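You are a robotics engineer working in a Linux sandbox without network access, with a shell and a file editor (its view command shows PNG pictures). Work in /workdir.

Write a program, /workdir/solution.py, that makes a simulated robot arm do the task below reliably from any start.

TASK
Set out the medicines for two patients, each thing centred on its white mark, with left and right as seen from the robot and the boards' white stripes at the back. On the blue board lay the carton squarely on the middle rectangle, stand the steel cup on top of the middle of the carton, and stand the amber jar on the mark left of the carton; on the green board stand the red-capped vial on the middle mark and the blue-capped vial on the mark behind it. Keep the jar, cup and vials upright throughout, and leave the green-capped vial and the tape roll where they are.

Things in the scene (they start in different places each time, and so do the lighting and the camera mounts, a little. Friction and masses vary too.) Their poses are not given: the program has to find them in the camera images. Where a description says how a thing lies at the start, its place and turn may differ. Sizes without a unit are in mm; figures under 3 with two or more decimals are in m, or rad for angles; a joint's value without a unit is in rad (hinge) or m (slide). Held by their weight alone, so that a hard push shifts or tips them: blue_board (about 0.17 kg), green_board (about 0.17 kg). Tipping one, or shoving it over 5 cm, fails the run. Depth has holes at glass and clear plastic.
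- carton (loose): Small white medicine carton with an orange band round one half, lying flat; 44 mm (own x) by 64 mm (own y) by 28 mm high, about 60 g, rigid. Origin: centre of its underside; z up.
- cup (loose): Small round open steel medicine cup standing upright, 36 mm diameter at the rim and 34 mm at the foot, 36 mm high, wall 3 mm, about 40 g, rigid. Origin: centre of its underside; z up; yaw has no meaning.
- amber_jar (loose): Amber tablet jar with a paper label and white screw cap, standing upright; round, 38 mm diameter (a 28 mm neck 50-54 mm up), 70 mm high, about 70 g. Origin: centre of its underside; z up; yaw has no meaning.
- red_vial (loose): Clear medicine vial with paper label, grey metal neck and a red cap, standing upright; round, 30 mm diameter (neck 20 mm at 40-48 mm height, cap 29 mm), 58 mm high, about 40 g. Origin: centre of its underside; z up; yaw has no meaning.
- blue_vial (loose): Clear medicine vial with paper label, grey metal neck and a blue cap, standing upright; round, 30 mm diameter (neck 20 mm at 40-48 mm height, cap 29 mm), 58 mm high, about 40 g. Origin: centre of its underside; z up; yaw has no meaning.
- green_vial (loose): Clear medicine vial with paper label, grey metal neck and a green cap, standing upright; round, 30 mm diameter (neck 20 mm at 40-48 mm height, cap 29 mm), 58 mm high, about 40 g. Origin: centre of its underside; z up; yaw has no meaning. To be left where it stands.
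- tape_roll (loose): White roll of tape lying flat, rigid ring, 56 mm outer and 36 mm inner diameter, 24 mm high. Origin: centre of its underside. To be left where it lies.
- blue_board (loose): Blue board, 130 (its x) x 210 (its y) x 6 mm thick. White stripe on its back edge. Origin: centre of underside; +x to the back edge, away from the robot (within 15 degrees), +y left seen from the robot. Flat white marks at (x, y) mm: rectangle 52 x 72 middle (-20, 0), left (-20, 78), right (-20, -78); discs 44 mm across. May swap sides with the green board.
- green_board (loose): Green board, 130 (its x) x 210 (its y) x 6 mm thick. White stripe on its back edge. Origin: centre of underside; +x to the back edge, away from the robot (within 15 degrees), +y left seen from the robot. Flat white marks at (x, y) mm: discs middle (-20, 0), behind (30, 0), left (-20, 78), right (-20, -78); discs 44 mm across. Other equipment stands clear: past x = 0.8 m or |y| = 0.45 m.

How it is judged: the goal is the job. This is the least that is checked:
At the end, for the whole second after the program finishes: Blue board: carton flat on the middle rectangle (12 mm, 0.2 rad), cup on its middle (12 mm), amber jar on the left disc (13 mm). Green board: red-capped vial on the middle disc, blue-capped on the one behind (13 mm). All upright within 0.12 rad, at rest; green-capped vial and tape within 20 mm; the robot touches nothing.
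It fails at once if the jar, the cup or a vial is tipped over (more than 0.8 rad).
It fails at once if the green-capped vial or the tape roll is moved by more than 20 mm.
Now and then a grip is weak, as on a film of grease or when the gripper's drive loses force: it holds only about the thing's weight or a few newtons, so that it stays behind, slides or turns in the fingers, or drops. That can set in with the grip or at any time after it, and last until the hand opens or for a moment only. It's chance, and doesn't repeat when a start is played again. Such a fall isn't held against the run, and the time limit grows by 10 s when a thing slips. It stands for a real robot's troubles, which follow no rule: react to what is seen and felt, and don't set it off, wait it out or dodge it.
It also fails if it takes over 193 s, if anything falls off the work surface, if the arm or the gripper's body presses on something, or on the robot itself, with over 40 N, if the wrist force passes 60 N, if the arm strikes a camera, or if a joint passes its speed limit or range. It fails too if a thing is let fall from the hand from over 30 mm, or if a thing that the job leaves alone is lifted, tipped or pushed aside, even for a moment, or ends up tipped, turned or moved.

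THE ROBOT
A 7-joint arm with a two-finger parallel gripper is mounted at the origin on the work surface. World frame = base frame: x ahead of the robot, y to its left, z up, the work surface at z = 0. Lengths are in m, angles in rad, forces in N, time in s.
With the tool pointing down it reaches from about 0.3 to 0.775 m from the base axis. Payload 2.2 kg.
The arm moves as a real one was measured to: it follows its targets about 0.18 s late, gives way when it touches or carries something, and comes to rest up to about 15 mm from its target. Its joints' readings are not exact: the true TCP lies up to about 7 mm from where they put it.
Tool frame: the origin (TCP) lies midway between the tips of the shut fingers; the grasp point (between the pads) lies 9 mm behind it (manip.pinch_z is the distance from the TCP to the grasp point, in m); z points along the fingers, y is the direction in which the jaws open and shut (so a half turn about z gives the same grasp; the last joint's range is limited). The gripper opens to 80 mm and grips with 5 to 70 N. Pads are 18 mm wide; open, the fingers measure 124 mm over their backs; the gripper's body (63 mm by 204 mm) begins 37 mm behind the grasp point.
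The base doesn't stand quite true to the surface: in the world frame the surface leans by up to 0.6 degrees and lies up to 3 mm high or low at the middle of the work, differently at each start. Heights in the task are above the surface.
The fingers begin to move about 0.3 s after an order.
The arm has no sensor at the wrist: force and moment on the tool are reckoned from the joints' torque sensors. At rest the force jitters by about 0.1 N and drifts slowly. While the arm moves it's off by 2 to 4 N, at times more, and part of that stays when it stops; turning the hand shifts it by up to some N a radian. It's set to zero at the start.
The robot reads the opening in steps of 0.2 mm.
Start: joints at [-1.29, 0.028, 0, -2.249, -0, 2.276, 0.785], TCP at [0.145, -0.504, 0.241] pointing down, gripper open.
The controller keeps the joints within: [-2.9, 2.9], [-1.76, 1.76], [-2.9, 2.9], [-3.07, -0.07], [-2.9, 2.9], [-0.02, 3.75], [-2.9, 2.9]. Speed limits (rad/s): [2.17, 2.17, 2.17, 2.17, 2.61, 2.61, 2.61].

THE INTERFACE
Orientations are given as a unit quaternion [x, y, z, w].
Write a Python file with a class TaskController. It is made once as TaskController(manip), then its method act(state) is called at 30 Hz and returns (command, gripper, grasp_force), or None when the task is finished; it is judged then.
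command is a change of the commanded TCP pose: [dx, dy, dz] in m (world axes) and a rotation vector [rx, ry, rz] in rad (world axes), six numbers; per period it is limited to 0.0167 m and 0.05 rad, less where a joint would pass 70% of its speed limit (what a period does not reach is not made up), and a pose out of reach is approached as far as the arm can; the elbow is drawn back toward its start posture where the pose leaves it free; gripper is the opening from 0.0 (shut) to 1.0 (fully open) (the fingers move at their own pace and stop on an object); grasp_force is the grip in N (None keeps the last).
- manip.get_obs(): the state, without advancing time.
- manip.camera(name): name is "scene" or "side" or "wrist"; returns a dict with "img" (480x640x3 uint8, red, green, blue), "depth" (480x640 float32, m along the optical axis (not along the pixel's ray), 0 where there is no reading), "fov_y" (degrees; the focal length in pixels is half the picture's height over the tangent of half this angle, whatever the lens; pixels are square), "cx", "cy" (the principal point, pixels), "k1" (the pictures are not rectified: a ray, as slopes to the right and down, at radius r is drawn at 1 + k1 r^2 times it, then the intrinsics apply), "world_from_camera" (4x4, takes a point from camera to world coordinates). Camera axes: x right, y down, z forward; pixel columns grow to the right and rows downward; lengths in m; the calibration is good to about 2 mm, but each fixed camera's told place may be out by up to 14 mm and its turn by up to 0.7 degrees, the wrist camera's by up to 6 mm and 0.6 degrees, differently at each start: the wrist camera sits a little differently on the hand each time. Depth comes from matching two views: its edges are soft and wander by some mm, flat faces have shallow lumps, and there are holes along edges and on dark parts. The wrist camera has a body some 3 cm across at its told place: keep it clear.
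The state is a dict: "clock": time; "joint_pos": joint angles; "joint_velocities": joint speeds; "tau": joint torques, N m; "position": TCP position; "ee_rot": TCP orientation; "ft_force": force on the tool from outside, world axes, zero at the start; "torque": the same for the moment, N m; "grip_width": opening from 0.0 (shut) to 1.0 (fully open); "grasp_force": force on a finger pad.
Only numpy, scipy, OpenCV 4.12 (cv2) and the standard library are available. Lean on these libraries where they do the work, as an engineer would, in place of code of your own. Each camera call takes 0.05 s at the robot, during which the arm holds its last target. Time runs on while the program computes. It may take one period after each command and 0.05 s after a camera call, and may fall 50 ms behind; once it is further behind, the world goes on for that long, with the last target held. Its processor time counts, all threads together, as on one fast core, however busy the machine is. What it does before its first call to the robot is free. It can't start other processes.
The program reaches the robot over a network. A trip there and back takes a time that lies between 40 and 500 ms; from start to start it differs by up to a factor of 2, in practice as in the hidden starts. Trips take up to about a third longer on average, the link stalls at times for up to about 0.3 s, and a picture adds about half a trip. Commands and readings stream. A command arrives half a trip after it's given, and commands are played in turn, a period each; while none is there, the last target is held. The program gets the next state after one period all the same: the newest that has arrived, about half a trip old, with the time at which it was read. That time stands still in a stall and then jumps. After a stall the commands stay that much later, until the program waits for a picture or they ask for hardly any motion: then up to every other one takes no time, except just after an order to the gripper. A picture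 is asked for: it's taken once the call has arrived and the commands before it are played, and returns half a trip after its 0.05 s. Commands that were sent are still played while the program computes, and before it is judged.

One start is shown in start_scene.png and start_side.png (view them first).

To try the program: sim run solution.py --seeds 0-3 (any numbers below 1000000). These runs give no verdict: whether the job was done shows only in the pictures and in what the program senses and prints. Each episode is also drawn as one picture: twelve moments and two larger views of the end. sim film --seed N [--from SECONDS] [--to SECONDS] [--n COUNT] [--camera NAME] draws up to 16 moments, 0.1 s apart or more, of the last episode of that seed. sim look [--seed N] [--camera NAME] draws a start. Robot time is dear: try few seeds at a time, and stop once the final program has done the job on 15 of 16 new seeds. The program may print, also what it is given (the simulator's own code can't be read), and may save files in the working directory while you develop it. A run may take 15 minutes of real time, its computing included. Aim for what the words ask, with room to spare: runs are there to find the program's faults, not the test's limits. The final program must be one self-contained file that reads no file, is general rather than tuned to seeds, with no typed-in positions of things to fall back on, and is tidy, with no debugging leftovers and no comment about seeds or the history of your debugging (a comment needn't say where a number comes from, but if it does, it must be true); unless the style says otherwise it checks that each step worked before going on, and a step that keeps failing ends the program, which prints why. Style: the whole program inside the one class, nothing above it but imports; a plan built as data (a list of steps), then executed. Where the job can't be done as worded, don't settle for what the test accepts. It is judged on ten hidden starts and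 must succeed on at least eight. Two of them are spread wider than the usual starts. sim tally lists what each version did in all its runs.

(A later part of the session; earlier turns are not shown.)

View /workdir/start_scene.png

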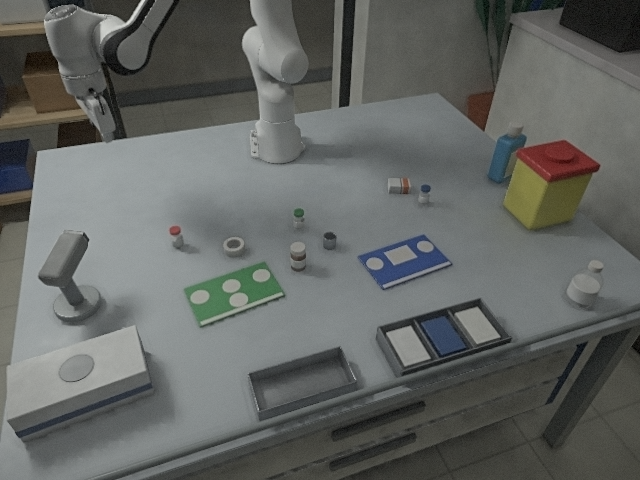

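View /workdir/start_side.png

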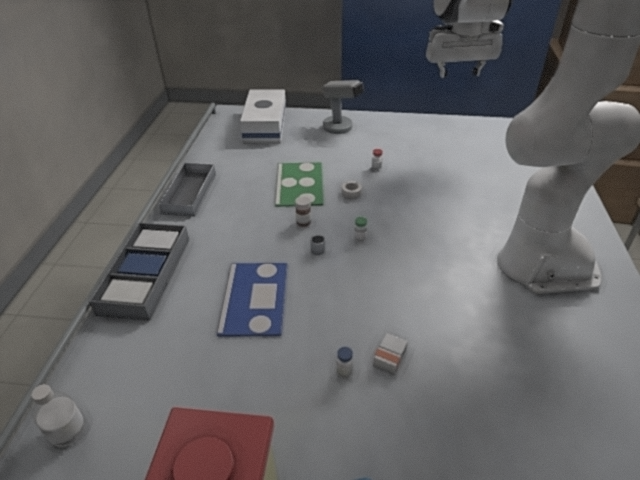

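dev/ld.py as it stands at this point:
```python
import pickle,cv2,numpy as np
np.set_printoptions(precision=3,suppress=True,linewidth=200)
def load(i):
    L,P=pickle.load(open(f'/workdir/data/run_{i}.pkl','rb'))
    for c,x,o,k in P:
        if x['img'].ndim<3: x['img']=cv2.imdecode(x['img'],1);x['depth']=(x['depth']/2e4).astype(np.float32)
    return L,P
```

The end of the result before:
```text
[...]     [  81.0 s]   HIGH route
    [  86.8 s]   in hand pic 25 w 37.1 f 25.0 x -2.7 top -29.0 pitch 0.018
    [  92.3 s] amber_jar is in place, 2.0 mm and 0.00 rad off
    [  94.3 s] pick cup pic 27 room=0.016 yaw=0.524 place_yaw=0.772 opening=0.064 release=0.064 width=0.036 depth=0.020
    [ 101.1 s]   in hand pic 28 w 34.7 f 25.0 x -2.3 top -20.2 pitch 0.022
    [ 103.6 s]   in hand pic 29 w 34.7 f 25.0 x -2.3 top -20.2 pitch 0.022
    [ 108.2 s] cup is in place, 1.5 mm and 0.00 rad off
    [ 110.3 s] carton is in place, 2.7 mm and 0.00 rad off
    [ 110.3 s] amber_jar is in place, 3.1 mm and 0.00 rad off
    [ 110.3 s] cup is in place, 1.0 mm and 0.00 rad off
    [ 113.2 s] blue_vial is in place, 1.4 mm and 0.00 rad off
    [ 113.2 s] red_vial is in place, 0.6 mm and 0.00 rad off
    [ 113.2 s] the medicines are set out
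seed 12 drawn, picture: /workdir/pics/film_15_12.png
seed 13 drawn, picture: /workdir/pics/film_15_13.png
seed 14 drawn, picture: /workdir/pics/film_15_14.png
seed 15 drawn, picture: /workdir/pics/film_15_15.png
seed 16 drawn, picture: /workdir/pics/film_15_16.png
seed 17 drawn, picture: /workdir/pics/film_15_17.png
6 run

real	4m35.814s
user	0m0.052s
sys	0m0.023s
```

```bash
cd /workdir; cat > dev/e.py <<'E'
from ld import *
import sys
rows=[]
for i in sys.argv[1:]:
    L,P=load(i)
    rows.append(np.hstack([P[k][1]['img'][...,::-1] for k in (-2,-1)]))
    # grip events
    prev=None;ev=[]
    for s,r,o in L:
        cur=(round(s['grip_width']*80,1),round(s['grasp_force']))
        if o==0 and cur!=prev and cur[1]>0: ev.append((round(s['clock'],2),*cur,int(s['position'][2]*1e3)))
        prev=cur
    print(i,' '.join(str(tuple(map(float,e))) for e in ev))
while len(rows)%2: rows.append(rows[0]*0)
cv2.imwrite('m.png',cv2.resize(np.vstack([np.hstack(rows[k:k+2]) for k in range(0,len(rows),2)]),None,fx=.75,fy=.75,interpolation=cv2.INTER_AREA))
E
python3 dev/e.py 54314 78081 31843 44772 20483 47599
```

View /workdir/m.png

```text
54314 (18.26, 29.1, 25.0, 34.0) (33.82, 29.1, 25.0, 34.0) (33.85, 28.9, 25.0, 34.0) (49.92, 43.4, 25.0, 13.0) (52.37, 43.6, 8.0, 58.0) (52.4, 43.6, 4.0, 58.0) (52.43, 43.4, 25.0, 58.0) (65.24, 37.1, 25.0, 45.0) (83.36, 36.1, 10.0, 21.0) (83.39, 35.6, 25.0, 21.0)
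78081 (18.67, 29.1, 25.0, 34.0) (34.78, 29.1, 25.0, 33.0) (52.79, 43.4, 25.0, 11.0) (71.84, 44.6, 1.0, 43.0) (71.94, 37.1, 25.0, 43.0) (86.88, 35.4, 25.0, 19.0)
31843 (19.49, 29.1, 25.0, 32.0) (34.73, 28.9, 25.0, 33.0) (51.13, 43.4, 25.0, 12.0) (68.26, 37.1, 25.0, 44.0) (82.79, 36.1, 9.0, 21.0) (82.83, 35.6, 25.0, 21.0)
44772 (18.71, 29.1, 25.0, 31.0) (32.98, 29.1, 25.0, 32.0) (33.02, 28.9, 25.0, 32.0) (48.87, 37.1, 25.0, 39.0) (64.3, 43.4, 25.0, 7.0) (81.31, 35.6, 25.0, 21.0) (81.34, 35.4, 25.0, 21.0)
20483 (19.51, 29.1, 25.0, 36.0) (33.86, 29.1, 25.0, 37.0) (49.67, 43.4, 25.0, 13.0) (65.27, 37.1, 25.0, 46.0) (82.56, 35.4, 25.0, 21.0)
47599 (19.6, 29.1, 25.0, 32.0) (35.45, 29.1, 25.0, 32.0) (35.48, 28.9, 25.0, 32.0) (36.32, 29.1, 19.0, 52.0) (36.35, 29.3, 6.0, 56.0) (36.38, 29.6, 5.0, 60.0) (36.42, 29.6, 4.0, 63.0) (36.45, 28.4, 25.0, 67.0) (47.17, 29.1, 25.0, 32.0) (47.21, 28.9, 25.0, 32.0) (63.65, 43.4, 25.0, 13.0) (79.33, 37.1, 25.0, 41.0) (99.48, 34.7, 25.0, 22.0)
```

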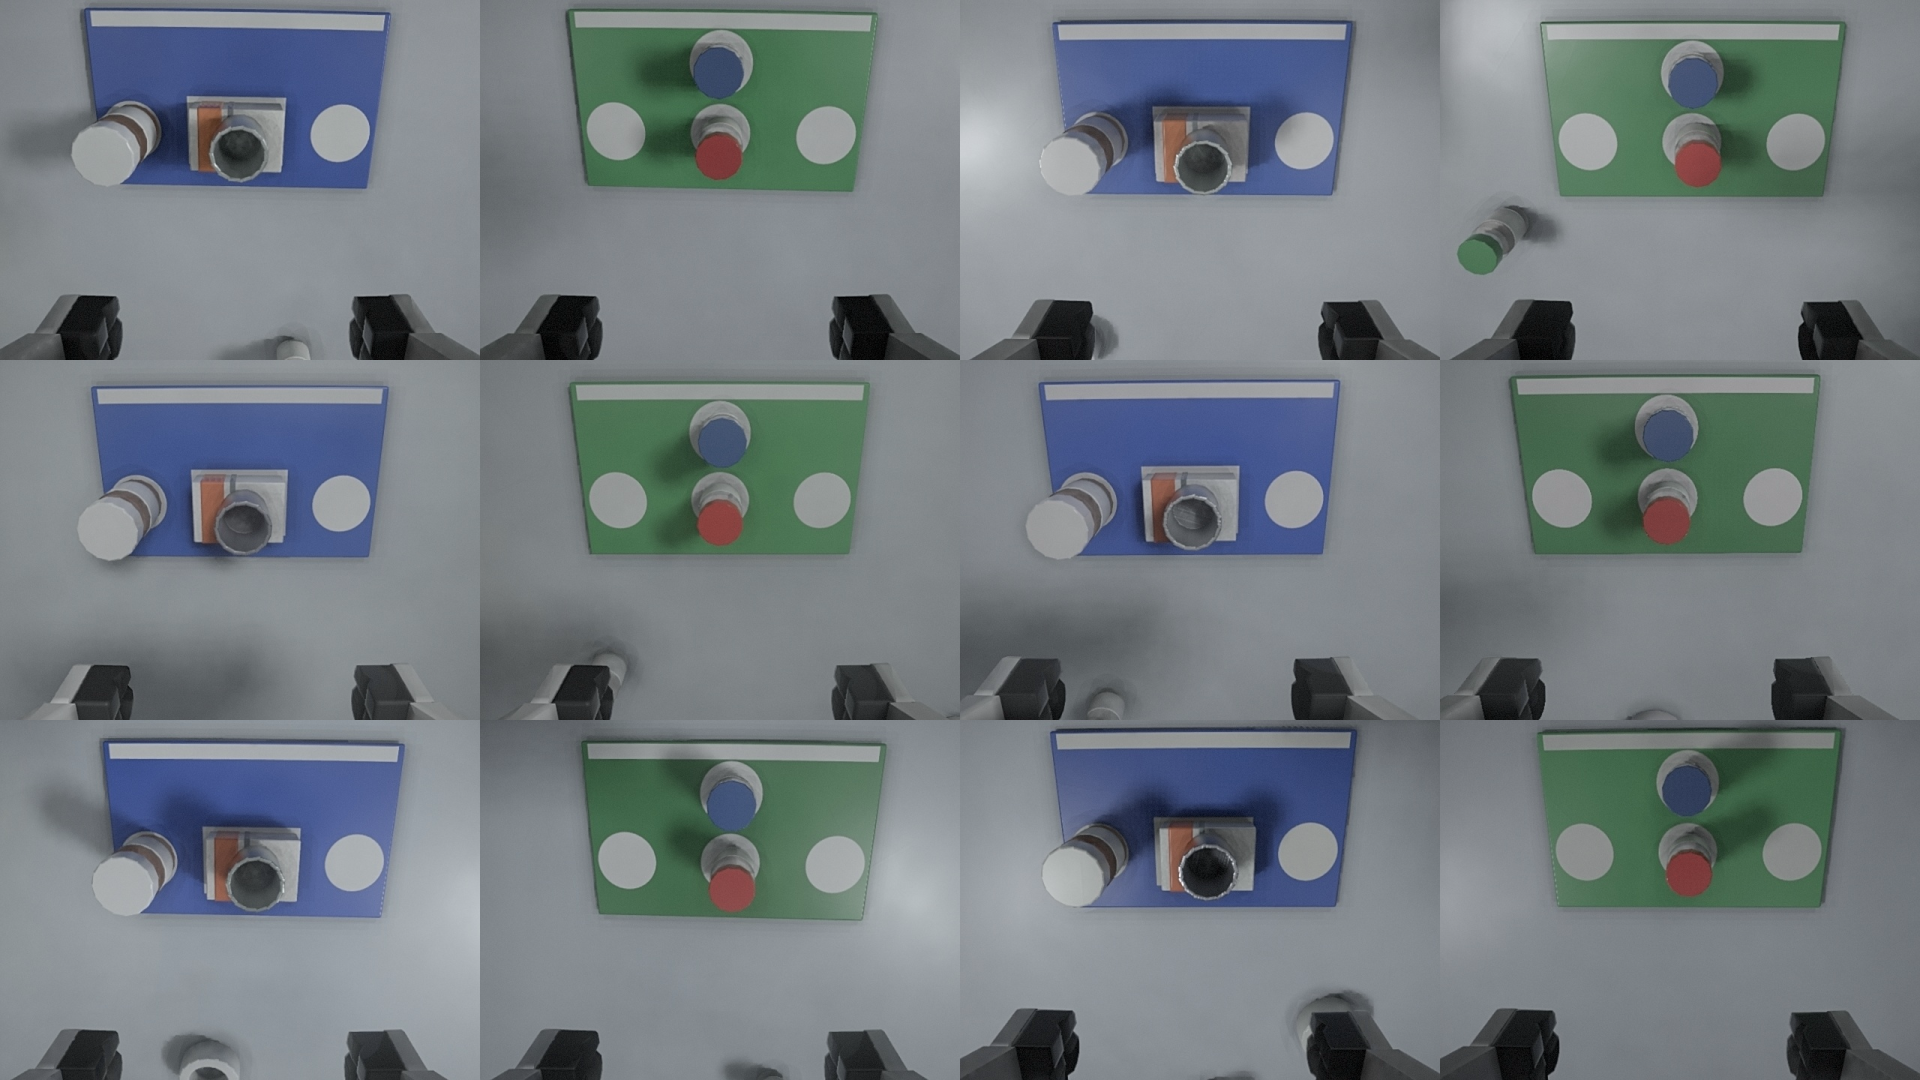

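```bash
cd /workdir; cat > dev/inj.py <<'E'

Wrapped=TaskController
class TaskController(Wrapped):
    def __init__(s,m):
        super().__init__(m); s.dropped=set(); s.cnt=None
    def _route(s,step,grasp,end):
        r=super()._route(step,grasp,end)
        if step['thing'] not in s.dropped and step['thing'] in DROP:
            s.dropped.add(step['thing']); d=np.linalg.norm(end[:2]-s.ref[:2])
            s.cnt=-max(1,int(np.random.default_rng(s.id+len(s.dropped)).uniform(.2,.9)*d/.22*30)-3); s.w=s._width()
        return r
    def act(s,st):
        r=super().act(st)
        if r is not None and s.cnt is not None:
            s.cnt+=1
            if s.cnt==0: s._say('INJECTED DROP')
            if 0<=s.cnt<6: r=(r[0],(s.w+.005)/.08,r[2])
            if s.cnt>=6: s.cnt=None
        return r
    def _search(s,names,**k):
        if len(names)==1 and SKIP:
            n=next(iter(names)); s._say(f'LOST {n} pic {len(s.P)-1}'); 
            s.todo=[t for t in s.todo if t['do']!='inspect']
            s.gone=n; raise Skip()
        yield from super()._search(names,**k)
    def _move(s,step):
        try: yield from super()._move(step)
        except Skip: pass
class Skip(Exception): pass
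E
cat > dev/goi.sh <<'E'
cd /workdir; (cat solution.py dev/wrap.py dev/inj.py; echo "DROP='$2'; SKIP=${3:-False}") > dev/dbg_drop.py; sim run dev/dbg_drop.py --seeds $1 2>&1 | tee -a dev/all.log
E
bash dev/goi.sh 20-22 "blue_vial red_vial amber_jar cup carton" True | grep -v -e settle -e "in hand" -e " pick "
```

```text
seed 20: ran (125.68 s, 0.44 s of it while the program computed)
  peaks (forces smoothed over 0.04 s; joint_speed as a share of its limit): {'wrist_N': 2.61, 'joint_speed': 0.46}
  printed:
    id 78352
    [  13.9 s] shift [ 0.0778 -1.1779  1.4755] trip 0.25 eq 233 tape_roll[ 0.451 -0.045] blue_vial[ 0.414 -0.236] green_vial[ 0.393 -0.375] amber_jar[ 0.323 -0.341] cup[0.513 0.097] red_vial[0.476 0.035] carton[0.491 0.303] green[ 0.664 -0.268] blue[0.673 0.226]
    [  21.6 s] INJECTED DROP
    [  24.6 s] move blue_vial: it dropped from the fingers
    [  26.2 s] move blue_vial: it is not where it was last seen
    [  26.2 s] LOST blue_vial pic 11
    [  35.2 s] move red_vial: it stayed behind when the hand rose
    [  41.0 s] INJECTED DROP
    [  44.1 s] move red_vial: it dropped from the fingers
    [  45.5 s] move red_vial: it is not where it was last seen
    [  45.5 s] LOST red_vial pic 16
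    [  53.4 s] INJECTED DROP
    [  56.8 s] move carton: it dropped from the fingers
    [  72.0 s] carton is in place, 1.6 mm and 0.01 rad off
    [  80.7 s]   HIGH route
    [  82.3 s] INJECTED DROP
    [  85.0 s] move amber_jar: it dropped from the fingers
    [  86.3 s] move amber_jar: it is not where it was last seen
    [  86.3 s] LOST amber_jar pic 26
    [  93.4 s] INJECTED DROP
    [  96.5 s] move cup: it dropped from the fingers
    [ 104.8 s] move cup: the fingers closed to 46 mm
    [ 111.5 s] move cup: the fingers closed to 46 mm
    [ 117.8 s] move cup: the fingers closed to 46 mm
    [ 124.2 s] move cup: the fingers closed to 46 mm
    [ 124.2 s] giving up: 'move cup' failed 5 times (the fingers closed to 46 mm)
seed 21: ran (134.77 s, 0.85 s of it while the program computed)
  peaks (forces smoothed over 0.04 s; joint_speed as a share of its limit): {'wrist_N': 18.52, 'joint_speed': 0.49}
  printed:
    id 49814
    [  12.9 s] shift [-1.4357 -0.3743  0.9038] trip 0.18 eq 251 red_vial[ 0.465 -0.167] blue_vial[ 0.471 -0.226] cup[ 0.438 -0.377] green_vial[ 0.595 -0.064] carton[ 0.527 -0.026] tape_roll[0.398 0.19 ] amber_jar[0.368 0.339] green[ 0.642 -0.306] blue[0.676 0.07 ]
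    [  20.1 s] INJECTED DROP
    [  23.0 s] move blue_vial: it dropped from the fingers
    [  24.4 s] move blue_vial: it is not where it was last seen
    [  24.4 s] LOST blue_vial pic 11
    [  30.9 s] INJECTED DROP
    [  33.7 s] move red_vial: it dropped from the fingers
    [  35.1 s] move red_vial: it is not where it was last seen
    [  35.1 s] LOST red_vial pic 14
    [  41.5 s] INJECTED DROP
    [  44.8 s] move carton: it dropped from the fingers
    [  60.8 s] carton is in place, 0.9 mm and 0.01 rad off
    [  67.5 s] INJECTED DROP
    [  70.4 s] move amber_jar: it dropped from the fingers
    [  71.6 s] move amber_jar: it is not where it was last seen
    [  71.6 s] LOST amber_jar pic 24
    [  87.2 s] move cup: it slipped in the fingers and was put back
    [ 101.0 s] move cup: it slipped in the fingers and was put back
    [ 108.2 s] INJECTED DROP
    [ 111.1 s] move cup: it dropped from the fingers
    [ 123.5 s] move cup: it slipped in the fingers and was put back
    [ 133.3 s] move cup: it slipped in the fingers and was put back
    [ 133.3 s] giving up: 'move cup' failed 5 times (it slipped in the fingers and was put back)
seed 22: ran (87.07 s, 0.63 s of it while the program computed)
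  peaks (forces smoothed over 0.04 s; joint_speed as a share of its limit): {'wrist_N': 3.73, 'joint_speed': 0.46}
  printed:
    id 27206
    [  13.8 s] shift [ 3.0184 -1.1796 -2.3727] trip 0.22 eq 228 amber_jar[ 0.429 -0.326] green_vial[ 0.413 -0.182] carton[0.57  0.093] cup[0.526 0.201] red_vial[ 0.479 -0.022] tape_roll[0.471 0.336] blue_vial[0.379 0.257] green[ 0.694 -0.132] blue[0.652 0.282]
    [  20.8 s] INJECTED DROP
    [  23.8 s] move blue_vial: it dropped from the fingers
    [  24.9 s] move blue_vial: it is not where it was last seen
    [  24.9 s] LOST blue_vial pic 11
    [  31.6 s] INJECTED DROP
    [  34.5 s] move red_vial: it dropped from the fingers
    [  35.9 s] move red_vial: it is not where it was last seen
    [  35.9 s] LOST red_vial pic 14
    [  43.6 s] INJECTED DROP
    [  46.9 s] move carton: it dropped from the fingers
    [  48.3 s] move carton: it is not where it was last seen
    [  48.3 s] LOST carton pic 17
    [  57.1 s] INJECTED DROP
    [  60.0 s] move amber_jar: it dropped from the fingers
    [  61.2 s] move amber_jar: it is not where it was last seen
    [  61.2 s] LOST amber_jar pic 20
    [  67.9 s] INJECTED DROP
    [  71.1 s] move cup: it dropped from the fingers
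    [  85.6 s] cup is in place, 1.8 mm and 0.00 rad off
    [  85.6 s] the medicines are set out
seed 20 drawn, picture: /workdir/pics/film_18_20.png
seed 21 drawn, picture: /workdir/pics/film_18_21.png
seed 22 drawn, picture: /workdir/pics/film_18_22.png
3 run
```

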